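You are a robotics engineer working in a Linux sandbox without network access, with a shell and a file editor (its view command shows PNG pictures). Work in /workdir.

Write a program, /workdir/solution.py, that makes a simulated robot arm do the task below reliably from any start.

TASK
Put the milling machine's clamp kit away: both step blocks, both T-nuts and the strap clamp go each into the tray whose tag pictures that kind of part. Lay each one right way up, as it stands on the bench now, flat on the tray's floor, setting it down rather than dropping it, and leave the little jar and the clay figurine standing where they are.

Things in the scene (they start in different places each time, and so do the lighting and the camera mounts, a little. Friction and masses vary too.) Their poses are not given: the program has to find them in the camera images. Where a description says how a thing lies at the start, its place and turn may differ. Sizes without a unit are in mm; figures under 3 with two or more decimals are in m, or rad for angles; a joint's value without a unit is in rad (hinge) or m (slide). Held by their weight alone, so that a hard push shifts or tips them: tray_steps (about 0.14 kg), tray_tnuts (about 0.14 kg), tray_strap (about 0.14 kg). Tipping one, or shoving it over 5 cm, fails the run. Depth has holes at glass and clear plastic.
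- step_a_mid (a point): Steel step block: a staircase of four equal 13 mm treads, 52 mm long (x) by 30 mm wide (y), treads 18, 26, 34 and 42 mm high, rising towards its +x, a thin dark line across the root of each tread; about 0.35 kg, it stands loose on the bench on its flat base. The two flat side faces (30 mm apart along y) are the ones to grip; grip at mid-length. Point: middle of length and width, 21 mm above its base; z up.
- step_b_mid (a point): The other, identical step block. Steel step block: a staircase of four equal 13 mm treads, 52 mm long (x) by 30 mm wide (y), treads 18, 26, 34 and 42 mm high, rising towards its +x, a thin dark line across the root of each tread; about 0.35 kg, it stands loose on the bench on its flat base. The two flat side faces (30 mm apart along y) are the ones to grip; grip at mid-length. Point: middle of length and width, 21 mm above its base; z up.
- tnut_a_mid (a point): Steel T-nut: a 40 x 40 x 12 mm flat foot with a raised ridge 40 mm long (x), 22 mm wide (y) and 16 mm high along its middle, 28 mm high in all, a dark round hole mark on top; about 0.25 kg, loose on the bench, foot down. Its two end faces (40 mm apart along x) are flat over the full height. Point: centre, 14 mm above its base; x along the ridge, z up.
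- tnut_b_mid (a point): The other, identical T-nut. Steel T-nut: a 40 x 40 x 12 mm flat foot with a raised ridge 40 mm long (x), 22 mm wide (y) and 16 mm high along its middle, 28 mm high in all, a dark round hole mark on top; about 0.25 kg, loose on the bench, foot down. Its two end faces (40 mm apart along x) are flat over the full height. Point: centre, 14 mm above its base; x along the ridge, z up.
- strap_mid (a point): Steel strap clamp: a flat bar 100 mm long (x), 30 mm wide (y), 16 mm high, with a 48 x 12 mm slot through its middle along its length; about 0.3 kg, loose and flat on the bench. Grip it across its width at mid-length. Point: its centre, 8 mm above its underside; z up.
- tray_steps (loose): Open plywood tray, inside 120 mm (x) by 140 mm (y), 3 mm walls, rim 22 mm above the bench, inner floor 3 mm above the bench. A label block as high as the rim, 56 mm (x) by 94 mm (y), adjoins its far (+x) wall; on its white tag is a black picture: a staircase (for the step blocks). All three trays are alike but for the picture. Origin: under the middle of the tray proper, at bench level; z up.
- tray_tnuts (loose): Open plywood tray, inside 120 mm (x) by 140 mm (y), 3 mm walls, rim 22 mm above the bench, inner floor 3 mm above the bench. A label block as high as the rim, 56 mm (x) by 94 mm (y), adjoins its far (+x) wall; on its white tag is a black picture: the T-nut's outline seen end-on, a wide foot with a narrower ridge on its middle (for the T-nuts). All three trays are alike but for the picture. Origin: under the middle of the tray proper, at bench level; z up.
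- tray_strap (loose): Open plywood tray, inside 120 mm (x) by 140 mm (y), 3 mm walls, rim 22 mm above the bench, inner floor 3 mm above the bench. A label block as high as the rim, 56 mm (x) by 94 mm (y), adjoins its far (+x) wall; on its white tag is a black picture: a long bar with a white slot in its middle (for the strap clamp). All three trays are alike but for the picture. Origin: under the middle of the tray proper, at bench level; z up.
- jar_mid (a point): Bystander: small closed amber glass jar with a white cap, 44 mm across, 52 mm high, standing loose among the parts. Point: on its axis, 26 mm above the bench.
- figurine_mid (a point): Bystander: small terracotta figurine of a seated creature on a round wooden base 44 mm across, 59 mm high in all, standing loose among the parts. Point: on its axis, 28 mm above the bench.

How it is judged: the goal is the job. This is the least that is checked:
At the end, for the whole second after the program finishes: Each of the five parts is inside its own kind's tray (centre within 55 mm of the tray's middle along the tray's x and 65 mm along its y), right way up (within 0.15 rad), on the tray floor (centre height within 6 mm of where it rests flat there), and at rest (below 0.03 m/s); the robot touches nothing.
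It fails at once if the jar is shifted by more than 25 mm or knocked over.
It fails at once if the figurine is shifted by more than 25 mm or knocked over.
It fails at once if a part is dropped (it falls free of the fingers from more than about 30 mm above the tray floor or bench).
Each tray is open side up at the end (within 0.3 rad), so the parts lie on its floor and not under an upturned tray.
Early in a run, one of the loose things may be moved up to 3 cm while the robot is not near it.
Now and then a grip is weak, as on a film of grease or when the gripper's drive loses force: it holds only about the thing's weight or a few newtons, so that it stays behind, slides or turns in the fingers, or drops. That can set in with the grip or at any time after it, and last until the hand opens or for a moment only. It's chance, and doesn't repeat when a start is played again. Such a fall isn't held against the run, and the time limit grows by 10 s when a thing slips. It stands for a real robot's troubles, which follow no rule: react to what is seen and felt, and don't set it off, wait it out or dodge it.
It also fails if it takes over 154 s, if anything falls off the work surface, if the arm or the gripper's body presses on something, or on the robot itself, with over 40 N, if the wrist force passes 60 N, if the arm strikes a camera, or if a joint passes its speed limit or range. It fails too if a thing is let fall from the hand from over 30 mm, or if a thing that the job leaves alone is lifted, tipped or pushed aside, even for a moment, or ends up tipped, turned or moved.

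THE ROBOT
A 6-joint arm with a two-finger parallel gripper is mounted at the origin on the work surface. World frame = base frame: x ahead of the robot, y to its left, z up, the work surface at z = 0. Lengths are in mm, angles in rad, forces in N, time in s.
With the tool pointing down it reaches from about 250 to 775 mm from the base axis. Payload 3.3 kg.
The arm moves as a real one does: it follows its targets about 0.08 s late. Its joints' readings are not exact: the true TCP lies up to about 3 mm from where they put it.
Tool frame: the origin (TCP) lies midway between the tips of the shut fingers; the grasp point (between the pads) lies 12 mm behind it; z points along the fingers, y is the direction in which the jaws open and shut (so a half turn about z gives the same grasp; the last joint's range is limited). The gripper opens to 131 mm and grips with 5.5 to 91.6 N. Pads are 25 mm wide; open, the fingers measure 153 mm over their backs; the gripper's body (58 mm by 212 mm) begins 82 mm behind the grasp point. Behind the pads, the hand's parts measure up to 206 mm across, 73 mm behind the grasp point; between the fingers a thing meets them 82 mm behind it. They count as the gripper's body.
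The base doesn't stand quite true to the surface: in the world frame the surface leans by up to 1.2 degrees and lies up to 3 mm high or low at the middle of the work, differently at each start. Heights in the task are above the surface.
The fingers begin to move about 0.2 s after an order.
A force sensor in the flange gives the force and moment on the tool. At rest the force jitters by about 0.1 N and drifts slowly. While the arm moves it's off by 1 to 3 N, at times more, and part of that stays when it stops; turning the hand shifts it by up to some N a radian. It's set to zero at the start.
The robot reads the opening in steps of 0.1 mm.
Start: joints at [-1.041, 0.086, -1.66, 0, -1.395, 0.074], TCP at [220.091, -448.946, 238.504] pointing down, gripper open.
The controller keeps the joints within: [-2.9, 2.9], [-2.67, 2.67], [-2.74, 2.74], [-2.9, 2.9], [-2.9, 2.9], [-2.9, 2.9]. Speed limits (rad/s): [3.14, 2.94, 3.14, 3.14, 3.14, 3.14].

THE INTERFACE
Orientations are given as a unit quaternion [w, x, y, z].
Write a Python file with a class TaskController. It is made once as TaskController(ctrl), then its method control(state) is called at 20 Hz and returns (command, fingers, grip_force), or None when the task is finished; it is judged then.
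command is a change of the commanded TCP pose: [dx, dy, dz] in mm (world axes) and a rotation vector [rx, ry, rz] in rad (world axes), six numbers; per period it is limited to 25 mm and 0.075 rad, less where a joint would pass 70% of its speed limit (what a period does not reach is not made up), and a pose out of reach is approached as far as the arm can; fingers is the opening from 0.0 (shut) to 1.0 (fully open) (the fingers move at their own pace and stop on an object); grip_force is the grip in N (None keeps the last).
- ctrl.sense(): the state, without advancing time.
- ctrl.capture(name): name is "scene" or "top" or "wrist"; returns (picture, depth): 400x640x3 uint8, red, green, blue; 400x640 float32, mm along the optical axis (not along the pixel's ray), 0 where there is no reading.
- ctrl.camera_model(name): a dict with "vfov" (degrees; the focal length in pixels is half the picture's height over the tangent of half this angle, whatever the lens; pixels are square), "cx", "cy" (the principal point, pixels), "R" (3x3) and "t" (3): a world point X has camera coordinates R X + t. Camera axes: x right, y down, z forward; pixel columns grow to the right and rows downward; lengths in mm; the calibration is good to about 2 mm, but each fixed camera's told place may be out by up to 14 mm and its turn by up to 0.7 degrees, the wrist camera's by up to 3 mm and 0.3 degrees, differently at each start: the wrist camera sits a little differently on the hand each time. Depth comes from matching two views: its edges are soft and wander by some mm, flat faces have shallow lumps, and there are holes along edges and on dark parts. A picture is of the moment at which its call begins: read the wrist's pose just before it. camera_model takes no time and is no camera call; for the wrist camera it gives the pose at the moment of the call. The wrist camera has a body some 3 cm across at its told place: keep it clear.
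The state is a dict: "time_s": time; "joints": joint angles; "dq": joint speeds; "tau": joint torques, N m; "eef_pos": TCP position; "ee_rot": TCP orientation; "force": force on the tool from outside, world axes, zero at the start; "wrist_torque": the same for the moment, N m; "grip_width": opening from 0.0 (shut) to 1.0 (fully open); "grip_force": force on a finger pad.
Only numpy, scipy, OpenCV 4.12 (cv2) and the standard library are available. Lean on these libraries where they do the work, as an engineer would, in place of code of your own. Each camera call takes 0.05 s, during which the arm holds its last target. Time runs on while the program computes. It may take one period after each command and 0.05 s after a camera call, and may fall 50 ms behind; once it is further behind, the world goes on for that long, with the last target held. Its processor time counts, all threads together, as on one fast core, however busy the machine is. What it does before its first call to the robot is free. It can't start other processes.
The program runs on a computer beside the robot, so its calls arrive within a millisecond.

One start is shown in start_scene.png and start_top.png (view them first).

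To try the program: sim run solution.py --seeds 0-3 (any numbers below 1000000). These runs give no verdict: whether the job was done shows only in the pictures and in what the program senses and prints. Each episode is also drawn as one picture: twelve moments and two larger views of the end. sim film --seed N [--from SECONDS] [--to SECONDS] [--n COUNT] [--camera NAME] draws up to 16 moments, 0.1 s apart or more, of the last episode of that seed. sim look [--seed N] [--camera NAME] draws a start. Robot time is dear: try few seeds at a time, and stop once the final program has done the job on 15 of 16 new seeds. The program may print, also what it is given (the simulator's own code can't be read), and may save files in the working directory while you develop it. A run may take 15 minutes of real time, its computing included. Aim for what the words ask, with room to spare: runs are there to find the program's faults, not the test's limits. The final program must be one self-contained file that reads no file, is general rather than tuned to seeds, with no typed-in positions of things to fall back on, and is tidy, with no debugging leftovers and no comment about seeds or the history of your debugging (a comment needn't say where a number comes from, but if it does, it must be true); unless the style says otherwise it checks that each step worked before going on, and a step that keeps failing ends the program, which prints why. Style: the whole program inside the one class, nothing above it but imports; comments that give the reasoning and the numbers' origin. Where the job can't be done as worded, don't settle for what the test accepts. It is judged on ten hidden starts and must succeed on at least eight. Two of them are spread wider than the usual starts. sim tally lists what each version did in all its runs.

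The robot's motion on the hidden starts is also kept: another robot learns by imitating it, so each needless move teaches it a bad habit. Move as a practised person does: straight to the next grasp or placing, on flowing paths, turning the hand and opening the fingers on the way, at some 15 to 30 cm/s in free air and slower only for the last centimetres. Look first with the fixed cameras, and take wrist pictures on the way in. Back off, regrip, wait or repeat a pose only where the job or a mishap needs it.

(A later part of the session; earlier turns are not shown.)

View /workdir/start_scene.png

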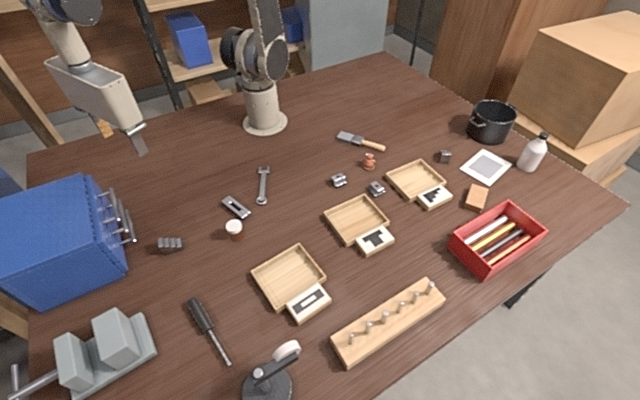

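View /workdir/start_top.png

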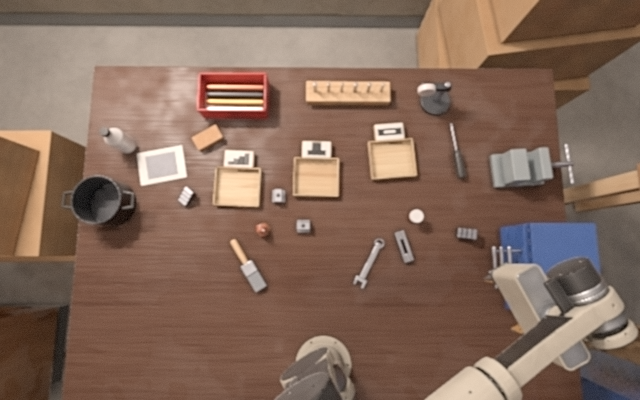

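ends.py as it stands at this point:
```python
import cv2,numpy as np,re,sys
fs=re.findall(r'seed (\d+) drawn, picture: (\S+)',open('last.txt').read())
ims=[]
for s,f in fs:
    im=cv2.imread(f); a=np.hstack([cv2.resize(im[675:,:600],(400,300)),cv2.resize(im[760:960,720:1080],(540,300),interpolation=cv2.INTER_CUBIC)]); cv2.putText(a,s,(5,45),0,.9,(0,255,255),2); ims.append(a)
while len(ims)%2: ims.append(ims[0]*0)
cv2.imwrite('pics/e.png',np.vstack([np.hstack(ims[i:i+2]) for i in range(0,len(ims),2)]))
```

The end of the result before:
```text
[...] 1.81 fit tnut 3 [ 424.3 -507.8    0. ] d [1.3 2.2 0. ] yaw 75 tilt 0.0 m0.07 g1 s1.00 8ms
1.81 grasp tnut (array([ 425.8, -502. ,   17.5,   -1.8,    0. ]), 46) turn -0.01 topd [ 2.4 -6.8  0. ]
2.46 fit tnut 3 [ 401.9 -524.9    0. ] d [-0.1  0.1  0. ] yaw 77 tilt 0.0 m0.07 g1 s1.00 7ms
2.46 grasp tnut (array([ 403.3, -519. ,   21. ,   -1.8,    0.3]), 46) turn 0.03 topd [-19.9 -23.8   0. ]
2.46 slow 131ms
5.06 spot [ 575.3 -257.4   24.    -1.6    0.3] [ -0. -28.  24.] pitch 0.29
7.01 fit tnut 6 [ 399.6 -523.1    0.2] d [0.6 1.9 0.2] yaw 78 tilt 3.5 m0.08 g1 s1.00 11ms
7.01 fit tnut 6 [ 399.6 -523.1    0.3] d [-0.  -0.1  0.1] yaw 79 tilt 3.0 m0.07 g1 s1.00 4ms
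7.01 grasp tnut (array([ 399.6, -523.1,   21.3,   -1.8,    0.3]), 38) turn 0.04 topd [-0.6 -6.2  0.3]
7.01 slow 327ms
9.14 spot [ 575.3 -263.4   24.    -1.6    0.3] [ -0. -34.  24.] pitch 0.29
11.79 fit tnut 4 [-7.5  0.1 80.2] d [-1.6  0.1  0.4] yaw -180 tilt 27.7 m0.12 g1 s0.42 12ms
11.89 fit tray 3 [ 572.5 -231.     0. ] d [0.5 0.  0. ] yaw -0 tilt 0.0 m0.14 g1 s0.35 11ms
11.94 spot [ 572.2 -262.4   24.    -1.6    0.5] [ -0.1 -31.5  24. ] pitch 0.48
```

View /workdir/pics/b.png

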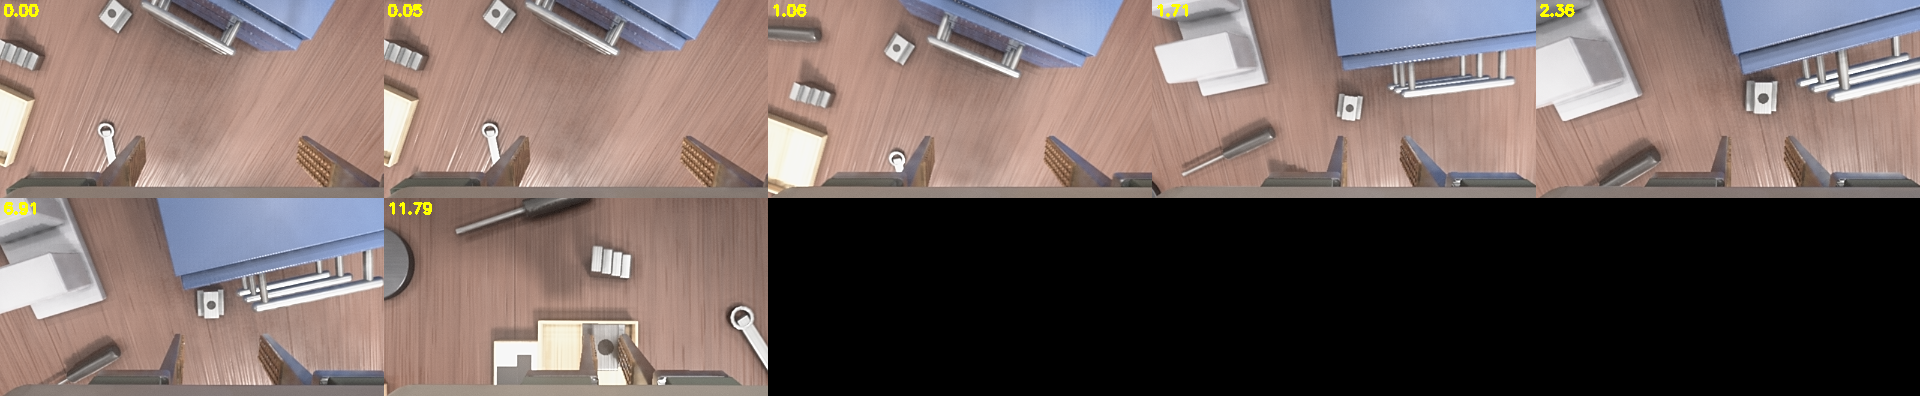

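```bash
cd /workdir; md5sum solution.py; sim run solution.py --seeds 500-507 > last.txt; grep -v drawn last.txt | sed 's/(forces.*limit)//'; python3 ends.py
```

```text
25ff63cd732f475415f0a96900a8207c  solution.py
seed 500: ran (35.85 s, 0.2 s of it while the program computed)
  peaks : {'wrist_N': 16.87, 'joint_speed': 0.46}
  printed:
    3.5 s, step: slipped from the fingers
    All five parts were seen lying flat in their trays.
seed 501: ran (35.57 s, 0.32 s of it while the program computed)
  peaks : {'wrist_N': 17.31, 'joint_speed': 0.54}
  printed:
    3.7 s, step: slipped from the fingers
    All five parts were seen lying flat in their trays.
seed 502: ran (35.05 s, 0.3 s of it while the program computed)
  peaks : {'wrist_N': 13.97, 'joint_speed': 0.4}
  printed:
    All five parts were seen lying flat in their trays.
seed 503: ran (33.88 s, 0.33 s of it while the program computed)
  peaks : {'wrist_N': 14.91, 'joint_speed': 0.41}
  printed:
    14.1 s, step: slipped from the fingers
    All five parts were seen lying flat in their trays.
seed 504: ran (30.27 s, 0.23 s of it while the program computed)
  peaks : {'wrist_N': 14.24, 'joint_speed': 0.53}
  printed:
    All five parts were seen lying flat in their trays.
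seed 505: ran (35.03 s, 0.17 s of it while the program computed)
  peaks : {'wrist_N': 15.37, 'joint_speed': 0.51}
  printed:
    14.3 s, step: slipped from the fingers
    All five parts were seen lying flat in their trays.
seed 506: ran (35.56 s, 0.61 s of it while the program computed)
  peaks : {'wrist_N': 13.18, 'joint_speed': 0.49}
  printed:
    All five parts were seen lying flat in their trays.
seed 507: ran (29.78 s, 0.23 s of it while the program computed)
  peaks : {'wrist_N': 14.32, 'joint_speed': 0.42}
  printed:
    All five parts were seen lying flat in their trays.
8 run
```

View /workdir/pics/e.png

```bash
cd /workdir; cat ends.py; cat last.txt | head -8
```

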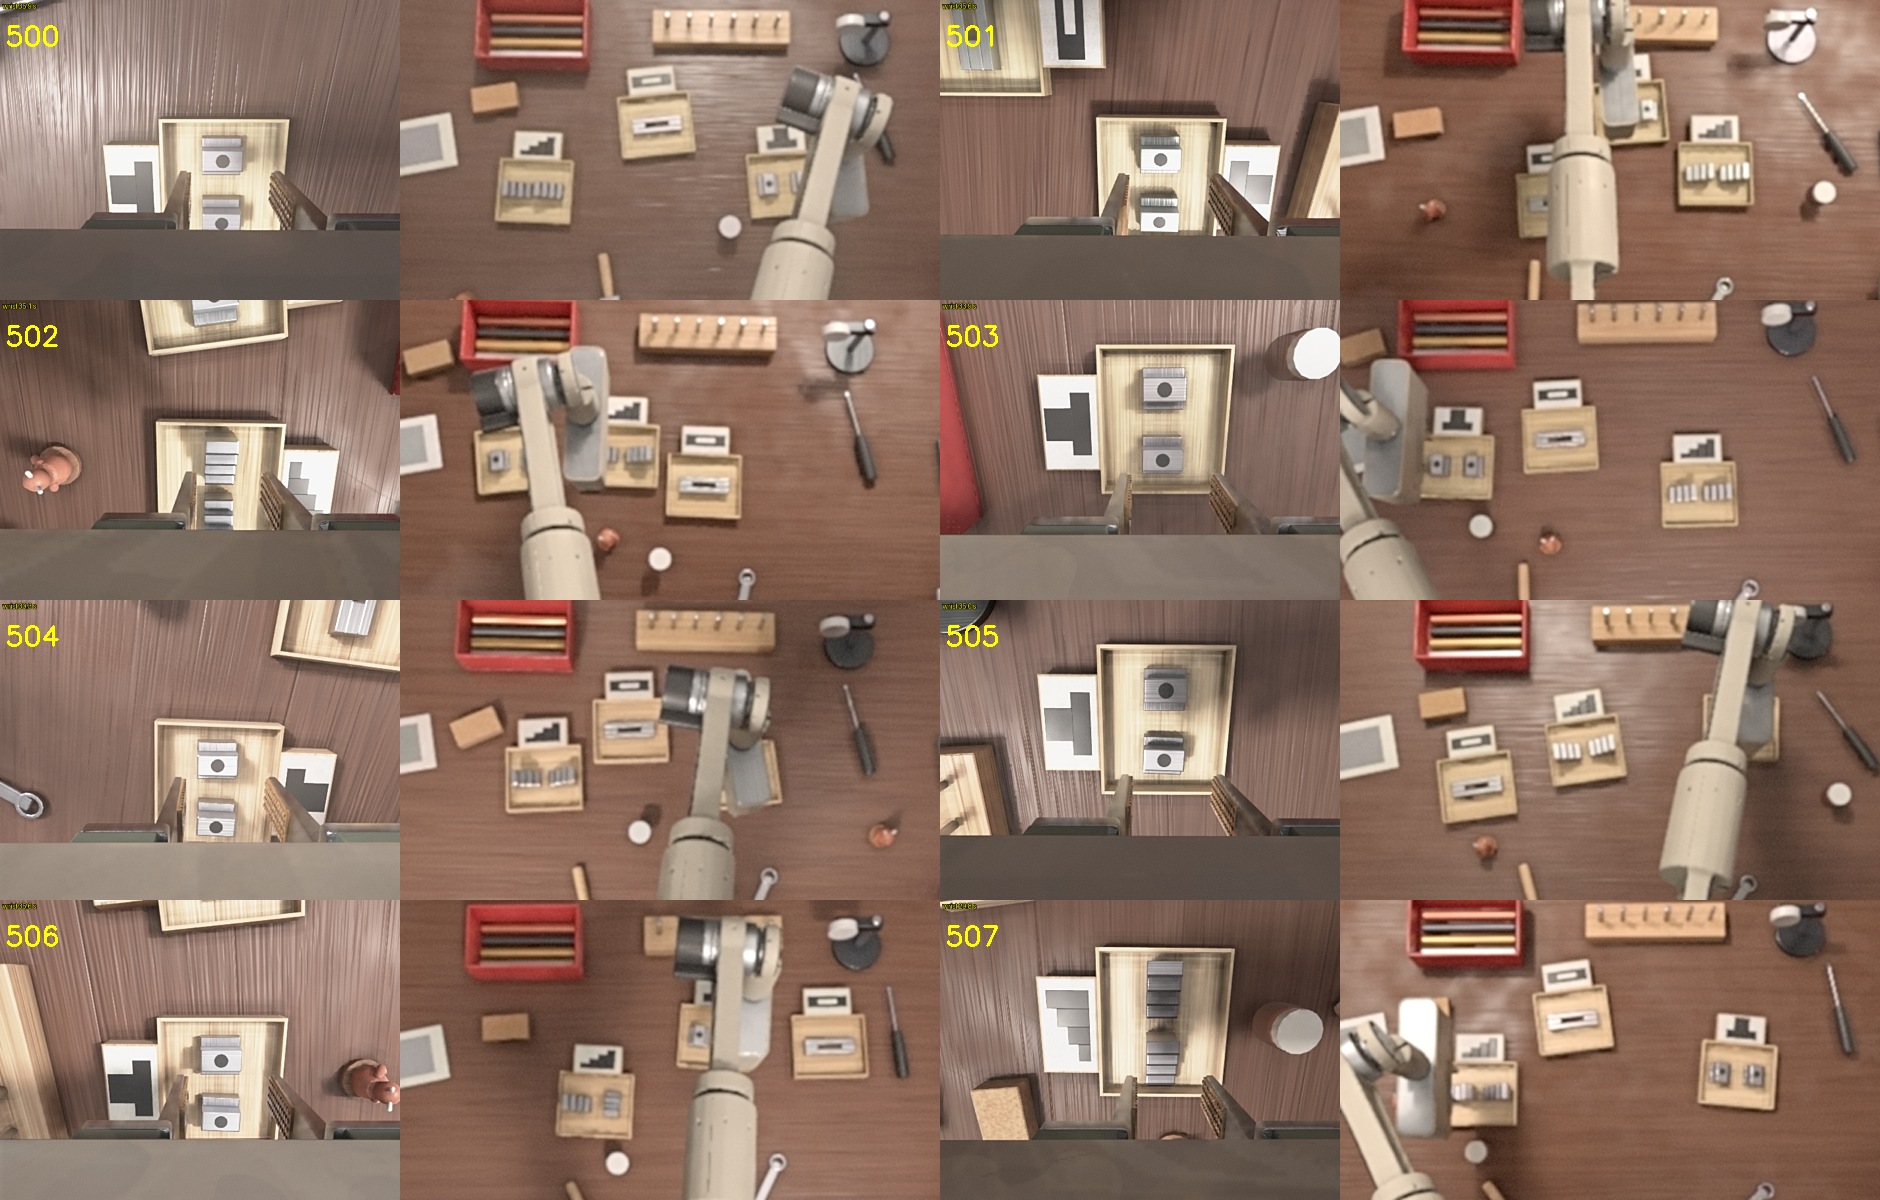

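```text
import cv2,numpy as np,re,sys
fs=re.findall(r'seed (\d+) drawn, picture: (\S+)',open('last.txt').read())
ims=[]
for s,f in fs:
    im=cv2.imread(f); a=np.hstack([cv2.resize(im[675:,:600],(400,300)),cv2.resize(im[760:960,720:1080],(540,300),interpolation=cv2.INTER_CUBIC)]); cv2.putText(a,s,(5,45),0,.9,(0,255,255),2); ims.append(a)
while len(ims)%2: ims.append(ims[0]*0)
cv2.imwrite('pics/e.png',np.vstack([np.hstack(ims[i:i+2]) for i in range(0,len(ims),2)]))
seed 500: ran (35.85 s, 0.2 s of it while the program computed)
  peaks (forces smoothed over 0.04 s; joint_speed as a share of its limit): {'wrist_N': 16.87, 'joint_speed': 0.46}
  printed:
    3.5 s, step: slipped from the fingers
    All five parts were seen lying flat in their trays.
seed 501: ran (35.57 s, 0.32 s of it while the program computed)
  peaks (forces smoothed over 0.04 s; joint_speed as a share of its limit): {'wrist_N': 17.31, 'joint_speed': 0.54}
  printed:
```

```bash
cd /workdir; cp last.txt last500.txt; f=$(grep 'seed 506 drawn' last.txt | awk '{print $NF}'); python3 -c "
import cv2;im=cv2.imread('$f');print(im.shape);cv2.imwrite('pics/z.png',im)"; sim film --seed 506 --camera wrist --n 16 | tail -2; sim run solution.py --seeds 508-515 > last.txt; grep -v drawn last.txt | sed 's/(forces.*limit)//'; python3 ends.py; grep -n "GRIP" solution.py | head
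```

View /workdir/pics/z.png

View /workdir/pics/e.png

```text
(1125, 1200, 3)
picture: /workdir/pics/part_6_506.png
seed 508: ran (37.33 s, 0.23 s of it while the program computed)
  peaks : {'wrist_N': 13.96, 'joint_speed': 0.49}
  printed:
    30.3 s, tnut: slipped from the fingers
    All five parts were seen lying flat in their trays.
seed 509: ran (34.34 s, 0.24 s of it while the program computed)
  peaks : {'wrist_N': 17.08, 'joint_speed': 0.5}
  printed:
    All five parts were seen lying flat in their trays.
seed 510: ran (32.27 s, 0.28 s of it while the program computed)
  peaks : {'wrist_N': 14.03, 'joint_speed': 0.36}
  printed:
    All five parts were seen lying flat in their trays.
seed 511: ran (34.68 s, 0.28 s of it while the program computed)
  peaks : {'wrist_N': 11.68, 'joint_speed': 0.47}
  printed:
    All five parts were seen lying flat in their trays.
seed 512: ran (32.58 s, 0.28 s of it while the program computed)
  peaks : {'wrist_N': 12.83, 'joint_speed': 0.53}
  printed:
    All five parts were seen lying flat in their trays.
seed 513: ran (34.46 s, 0.26 s of it while the program computed)
  peaks : {'wrist_N': 18.06, 'joint_speed': 0.52}
  printed:
    20.6 s, step: slipped from the fingers
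    All five parts were seen lying flat in their trays.
seed 514: ran (32.12 s, 0.28 s of it while the program computed)
  peaks : {'wrist_N': 14.24, 'joint_speed': 0.46}
  printed:
    All five parts were seen lying flat in their trays.
seed 515: ran (30.77 s, 0.33 s of it while the program computed)
  peaks : {'wrist_N': 14.53, 'joint_speed': 0.52}
  printed:
    All five parts were seen lying flat in their trays.
8 run
52:    GRIPS = {
62:    GRIP_GAPS = (12, 8, 5)   # finger to part on the way down; narrower where it is tight
150:            gate = self.fly(over, self.GRIPS[part.kind][0][1] + 2 * self.GRIP_GAPS[0], at_least=135)
212:        return self.fly(grasp.pose, grasp.width + 2 * self.GRIP_GAPS[0], above=40)
352:        for axis, width, point, penalty in self.GRIPS[part.kind]:
406:            for gap, shift, rise in itertools.product(self.GRIP_GAPS, shifts, rises):
407:                cost = grasp.cost + 0.08 * (self.GRIP_GAPS[0] - gap) + 0.015 * shift ** 2 + 0.5 * rise
```

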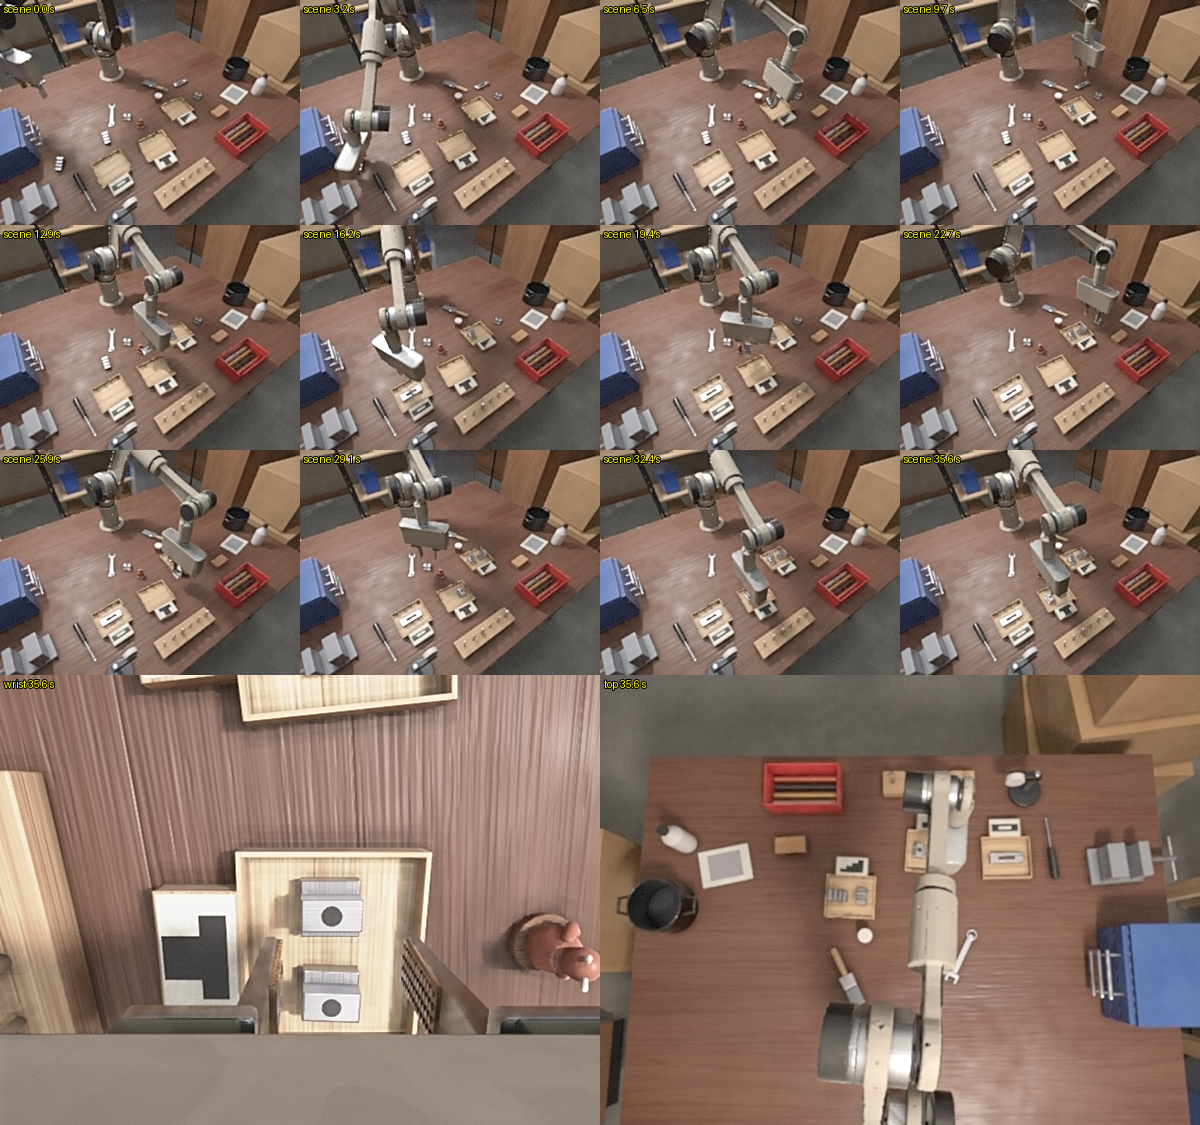

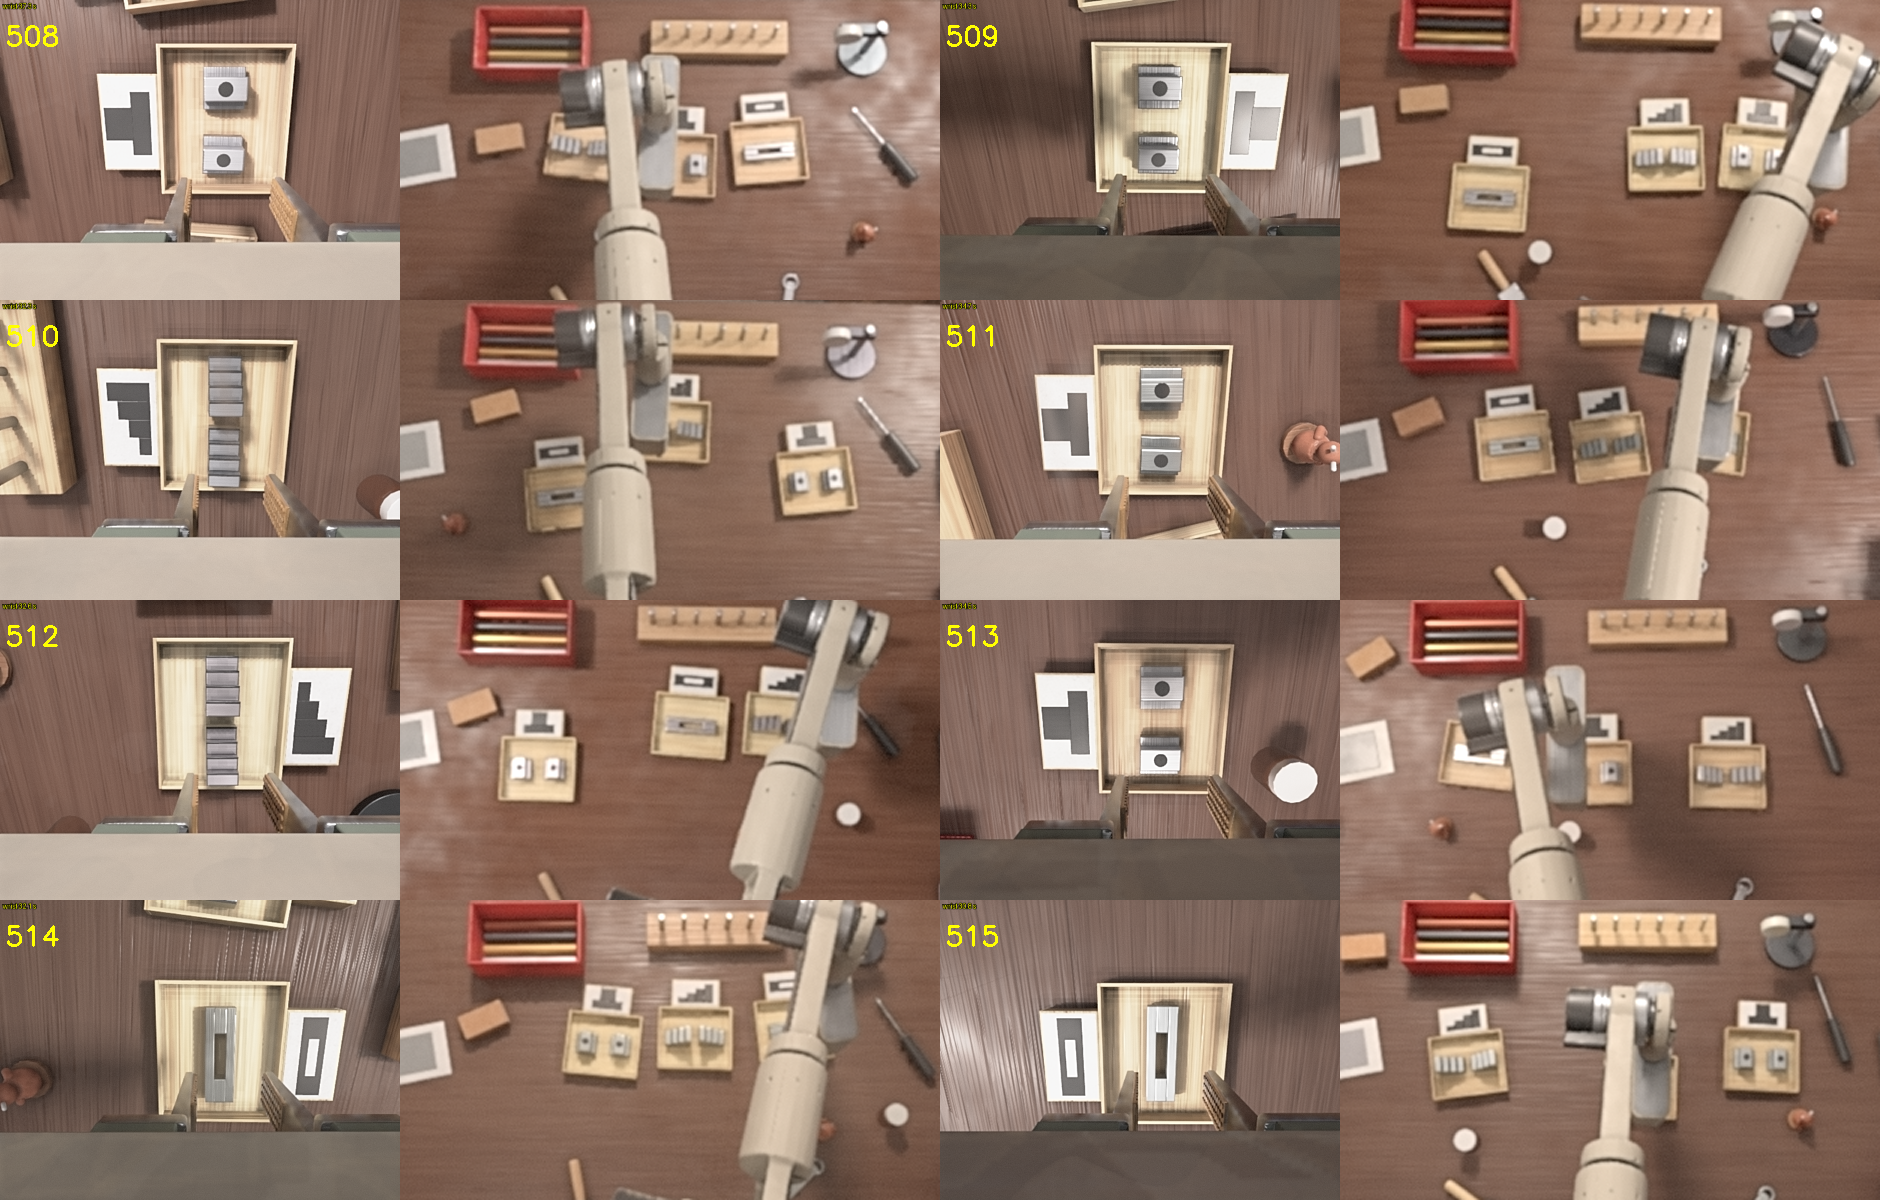

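```bash
cd /workdir; sim film --seed 506 --camera wrist --from 17 --to 23 --n 12 | tail -1; sim tally | tail -12; md5sum solution.py; sed -n 1,135p solution.py; grep -nE "open\(|seed|debug|pickle|imwrite" solution.py
```

```text
picture: /workdir/pics/part_7_506.png
version 14, dbg.py: 2 runs, on seeds 9,12; peak wrist force 14 N, highest fall 42 mm, largest shift of a thing to be left alone 0 mm
version 15, dbg.py: 4 runs, on seeds 11-14; peak wrist force 14 N, highest fall 55 mm, largest shift of a thing to be left alone 0 mm
version 16, dbg.py: 4 runs, on seeds 100-103; peak wrist force 19 N, highest fall 0 mm, largest shift of a thing to be left alone 7 mm
version 17, solution.py: 8 runs, on seeds 200-207; peak wrist force 17 N, highest fall 0 mm, largest shift of a thing to be left alone 0 mm
version 18, dbg.py: 2 runs, on seeds 203,206; peak wrist force 16 N, highest fall 23 mm, largest shift of a thing to be left alone 0 mm
version 19, solution.py: 8 runs, on seeds 300-307; peak wrist force 16 N, highest fall 0 mm, largest shift of a thing to be left alone 0 mm
version 20, dbg.py: 3 runs, on seeds 20-22; peak wrist force 24 N, highest fall 52 mm, largest shift of a thing to be left alone 0 mm
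version 21, dbg.py: 1 runs, on seeds 21; peak wrist force 9 N, highest fall 47 mm, largest shift of a thing to be left alone 0 mm
version 22, solution.py: 16 runs, on seeds 400-415; peak wrist force 54 N, highest fall 2 mm, largest shift of a thing to be left alone 2 mm
version 23, dbg.py: 1 runs, on seeds 404; peak wrist force 53 N, highest fall 4 mm, largest shift of a thing to be left alone 0 mm
version 24, dbg.py: 1 runs, on seeds 404; peak wrist force 15 N, highest fall 1 mm, largest shift of a thing to be left alone 0 mm
version 25, solution.py as it stands: 16 runs, on seeds 500-515; peak wrist force 18 N, highest fall 0 mm, largest shift of a thing to be left alone 0 mm
25ff63cd732f475415f0a96900a8207c  solution.py
import itertools
from collections import deque
from types import SimpleNamespace

import cv2
import numpy as np
from scipy.optimize import least_squares, linear_sum_assignment
from scipy.spatial import ConvexHull
from scipy.spatial.transform import Rotation


class TaskController:
    """Puts the clamp kit away, each part into the tray whose tag pictures it.

    The top camera finds the trays and parts. Wrist pictures, taken on the way
    in, give the exact poses: box models are fitted to the measured heights.
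    The job is one generator, and each yield is one control period.

    Poses are in the bench frame: the world, levelled so that the bench is z = 0.
    A hand pose is [x, y, z, heading, pitch]: the TCP, the direction of the tool's
    x axis, and a lean about the jaw axis, used only for a tipped or hemmed-in part.
    Units are mm, rad, N and s.
    """

    # Things as boxes (x0, y0, z0, x1, y1, z1), sized as in the task description,
    # with the origin under their middle.
    SHAPES = {
        "step": [(-26, -15, 0, 26, 15, 18), (-13, -15, 0, 26, 15, 26),
                 (0, -15, 0, 26, 15, 34), (13, -15, 0, 26, 15, 42)],
        "tnut": [(-20, -20, 0, 20, 20, 12), (-20, -11, 0, 20, 11, 28)],
        "strap": [(-50, -15, 0, 50, -6, 16), (-50, 6, 0, 50, 15, 16),
                  (-50, -15, 0, -24, 15, 16), (24, -15, 0, 50, 15, 16)],
        "tray": [(-63, -73, 0, -60, 73, 22), (60, -73, 0, 63, 73, 22),
                 (-63, -73, 0, 63, -70, 22), (-63, 70, 0, 63, 73, 22),
                 (63, -47, 0, 119, 47, 22)],
    }
    COUNTS = {"step": 2, "tnut": 2, "strap": 1}
    TRAY_FLOOR = 3.0
    # The tags' pictures as black rectangles (x0, y0, x1, y1) about the middle of
    # the label block, measured in the top camera's image.
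    TAGS = {
        "step": [(-17, -31, -8, 31), (-17, -31, 0, 15), (-17, -31, 9, 0), (-17, -31, 17, -15)],
        "tnut": [(-19, -28, -6, 28), (-19, -13, 20, 13)],
        "strap": [(-10, -37, -6, 37), (6, -37, 10, 37), (-10, -37, 10, -21), (-10, 21, 10, 37)],
    }
    # Grips: the part's axis along the jaws, its width there, the TCP in the part's
    # frame, and a penalty. The TCP lies under the centre of mass (4 mm towards a step
    # block's high end), so weight does not twist the part, and keeps the tips off the
    # bench despite the wrist camera's 3 mm error. The first grip is the usual one; the
    # others serve a hemmed-in or toppled part. The strap held by its ends fits no tray,
    # and a grip between base and top can only move a toppled part into the open.
    GRIPS = {
        "step": [(1, 30, (4, 0, 8), 0), (0, 52, (0, 0, 7), 7), (2, 42, (17, 0, 21), 30)],
        "tnut": [(0, 40, (0, 0, 7), 0), (1, 22, (0, 0, 17.5), 7), (1, 40, (0, 0, 6), 8), (2, 28, (0, 0, 14), 30)],
        "strap": [(1, 30, (0, 0, 5.5), 0), (0, 100, (0, 0, 5.5), 20), (2, 16, (0, 0, 8), 30)],
    }

    FULL_OPENING = 131.0
    # A part weighs about 3 N. The arm is stiff (about 37 N/mm, measured), so the
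    # grip is eased for setting down: the pads then slide before forces build up.
    CARRY_FORCE, EASED_FORCE = 22.0, 10.0
    GRIP_GAPS = (12, 8, 5)   # finger to part on the way down; narrower where it is tight
    RELEASE_GAP = 8.0        # each side; the arm strays some 4 mm as it starts to rise
    CRUISE, VERTICAL, CLOSE_IN, TOUCH = 260.0, 160.0, 70.0, 12.0   # speeds
    TURN_RATE = 1.3          # under the interface's 1.5 rad/s
    MAX_PITCH = 0.85         # twice this rights a part that lies on its side
    SLIGHT_PITCH = 0.3       # up to here the hand reaches and sees as it does upright
    MAX_TWIST = 2.6          # heading against azimuth; the last joint ends at 2.9
    PERIOD = 0.05
    MAX_TRIES = 9            # per part; finding and righting a fallen one takes several

    # Height maps: 3 mm cells (about one top-camera pixel) over the arm's reach.
    CELL, CORNER, CELLS = 3.0, np.array([-60.0, -780.0]), (330, 520)
    MID_BENCH = np.array([450.0, 0.0, 0.0])
    PLANAR = np.eye(6)[[0, 1, 5]]    # freedoms of a fit, as (shift, turn) directions

    def __init__(self, ctrl):
        cv2.setNumThreads(1)
        self.ctrl = ctrl
        self.models = {kind: self.build_model(kind) for kind in self.SHAPES}
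        self.parts, self.trays, self.spares = [], {}, []
        self.bench = np.zeros(3)       # height at MID_BENCH, slopes along x and y
        self.camera_slip = 0.0         # the wrist camera's error along the jaws
        self.top_errors = {}           # per thing: its wrist position less its top one
        self.far_map = np.zeros(self.CELLS, np.float32)            # from the top camera
        self.clutter = self.far_map                                # the same, less parts and trays
        self.near_map = np.full(self.CELLS, np.nan, np.float32)    # from the wrist
        self.opening, self.force = self.FULL_OPENING, self.CARRY_FORCE
        self.held = None
        self.path = deque()
        # Averaging the last 0.4 s of a point that runs along straight lines rounds
        # the corners and bounds the acceleration, however the path is replanned.
        self.smoothing = np.convolve(np.ones(6) / 6, np.ones(3) / 3)
        self.job = self.run()

    def control(self, state):
        self.state = state
        try:
            next(self.job)
        except StopIteration:
            return None
        except RuntimeError as reason:
            print(f"Stopped at {state['time_s']:.1f} s: {reason}")
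            return None
        return self.next_command(), self.opening / self.FULL_OPENING, self.force

    # ------------------------------------------------------------------ the job

    def run(self):
        self.calibrate_wrist()
        self.chart(self.picture("wrist"))      # what the arm hides from the top camera
        self.survey()
        self.start_motion()
        while not all(part.stowed for part in self.parts):
            part = self.next_part()
            part.tries += 1
            if part.tries > self.MAX_TRIES:
                yield from self.withdraw()
                raise RuntimeError(f"gave up on a {part.kind}: {part.trouble}")
            part.trouble = yield from self.pick(part)
            if self.held:
                part.trouble = yield from self.put(part)
            if part.trouble:
                print(f"{self.state['time_s']:.1f} s, {part.kind}: {part.trouble}")
        yield from self.withdraw()
        print("All five parts were seen lying flat in their trays.")

    def next_part(self):
        """A part in trouble comes first, else the start of the shortest round."""
        todo = [part for part in self.parts if not part.stowed]
        ready = [part for part in todo if not part.hemmed_in]
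        if not ready:
            return min(todo, key=lambda part: part.tries)
        for part in ready:
            if part.trouble:
```

View /workdir/pics/part_7_506.png

```bash
cd /workdir; sim tally
```

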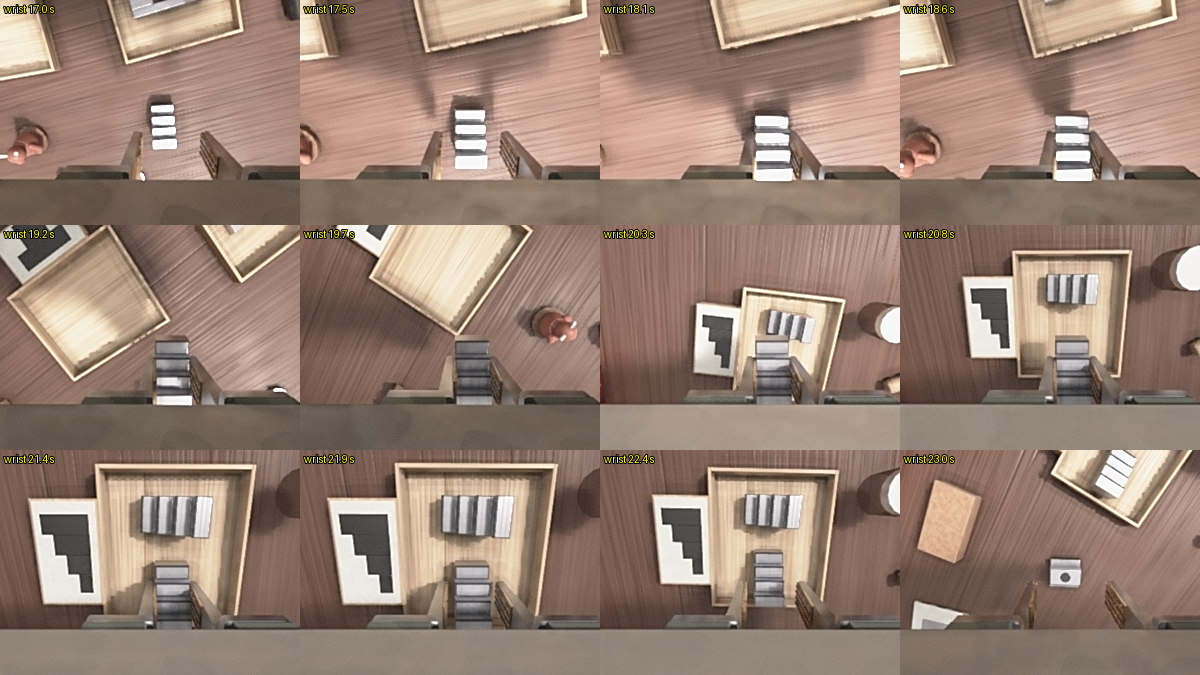

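```text
versions 1-13: 33 runs
version 14, dbg.py: 2 runs, on seeds 9,12; peak wrist force 14 N, highest fall 42 mm, largest shift of a thing to be left alone 0 mm
version 15, dbg.py: 4 runs, on seeds 11-14; peak wrist force 14 N, highest fall 55 mm, largest shift of a thing to be left alone 0 mm
version 16, dbg.py: 4 runs, on seeds 100-103; peak wrist force 19 N, highest fall 0 mm, largest shift of a thing to be left alone 7 mm
version 17, solution.py: 8 runs, on seeds 200-207; peak wrist force 17 N, highest fall 0 mm, largest shift of a thing to be left alone 0 mm
version 18, dbg.py: 2 runs, on seeds 203,206; peak wrist force 16 N, highest fall 23 mm, largest shift of a thing to be left alone 0 mm
version 19, solution.py: 8 runs, on seeds 300-307; peak wrist force 16 N, highest fall 0 mm, largest shift of a thing to be left alone 0 mm
version 20, dbg.py: 3 runs, on seeds 20-22; peak wrist force 24 N, highest fall 52 mm, largest shift of a thing to be left alone 0 mm
version 21, dbg.py: 1 runs, on seeds 21; peak wrist force 9 N, highest fall 47 mm, largest shift of a thing to be left alone 0 mm
version 22, solution.py: 16 runs, on seeds 400-415; peak wrist force 54 N, highest fall 2 mm, largest shift of a thing to be left alone 2 mm
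version 23, dbg.py: 1 runs, on seeds 404; peak wrist force 53 N, highest fall 4 mm, largest shift of a thing to be left alone 0 mm
version 24, dbg.py: 1 runs, on seeds 404; peak wrist force 15 N, highest fall 1 mm, largest shift of a thing to be left alone 0 mm
version 25, solution.py as it stands: 16 runs, on seeds 500-515; peak wrist force 18 N, highest fall 0 mm, largest shift of a thing to be left alone 0 mm
```

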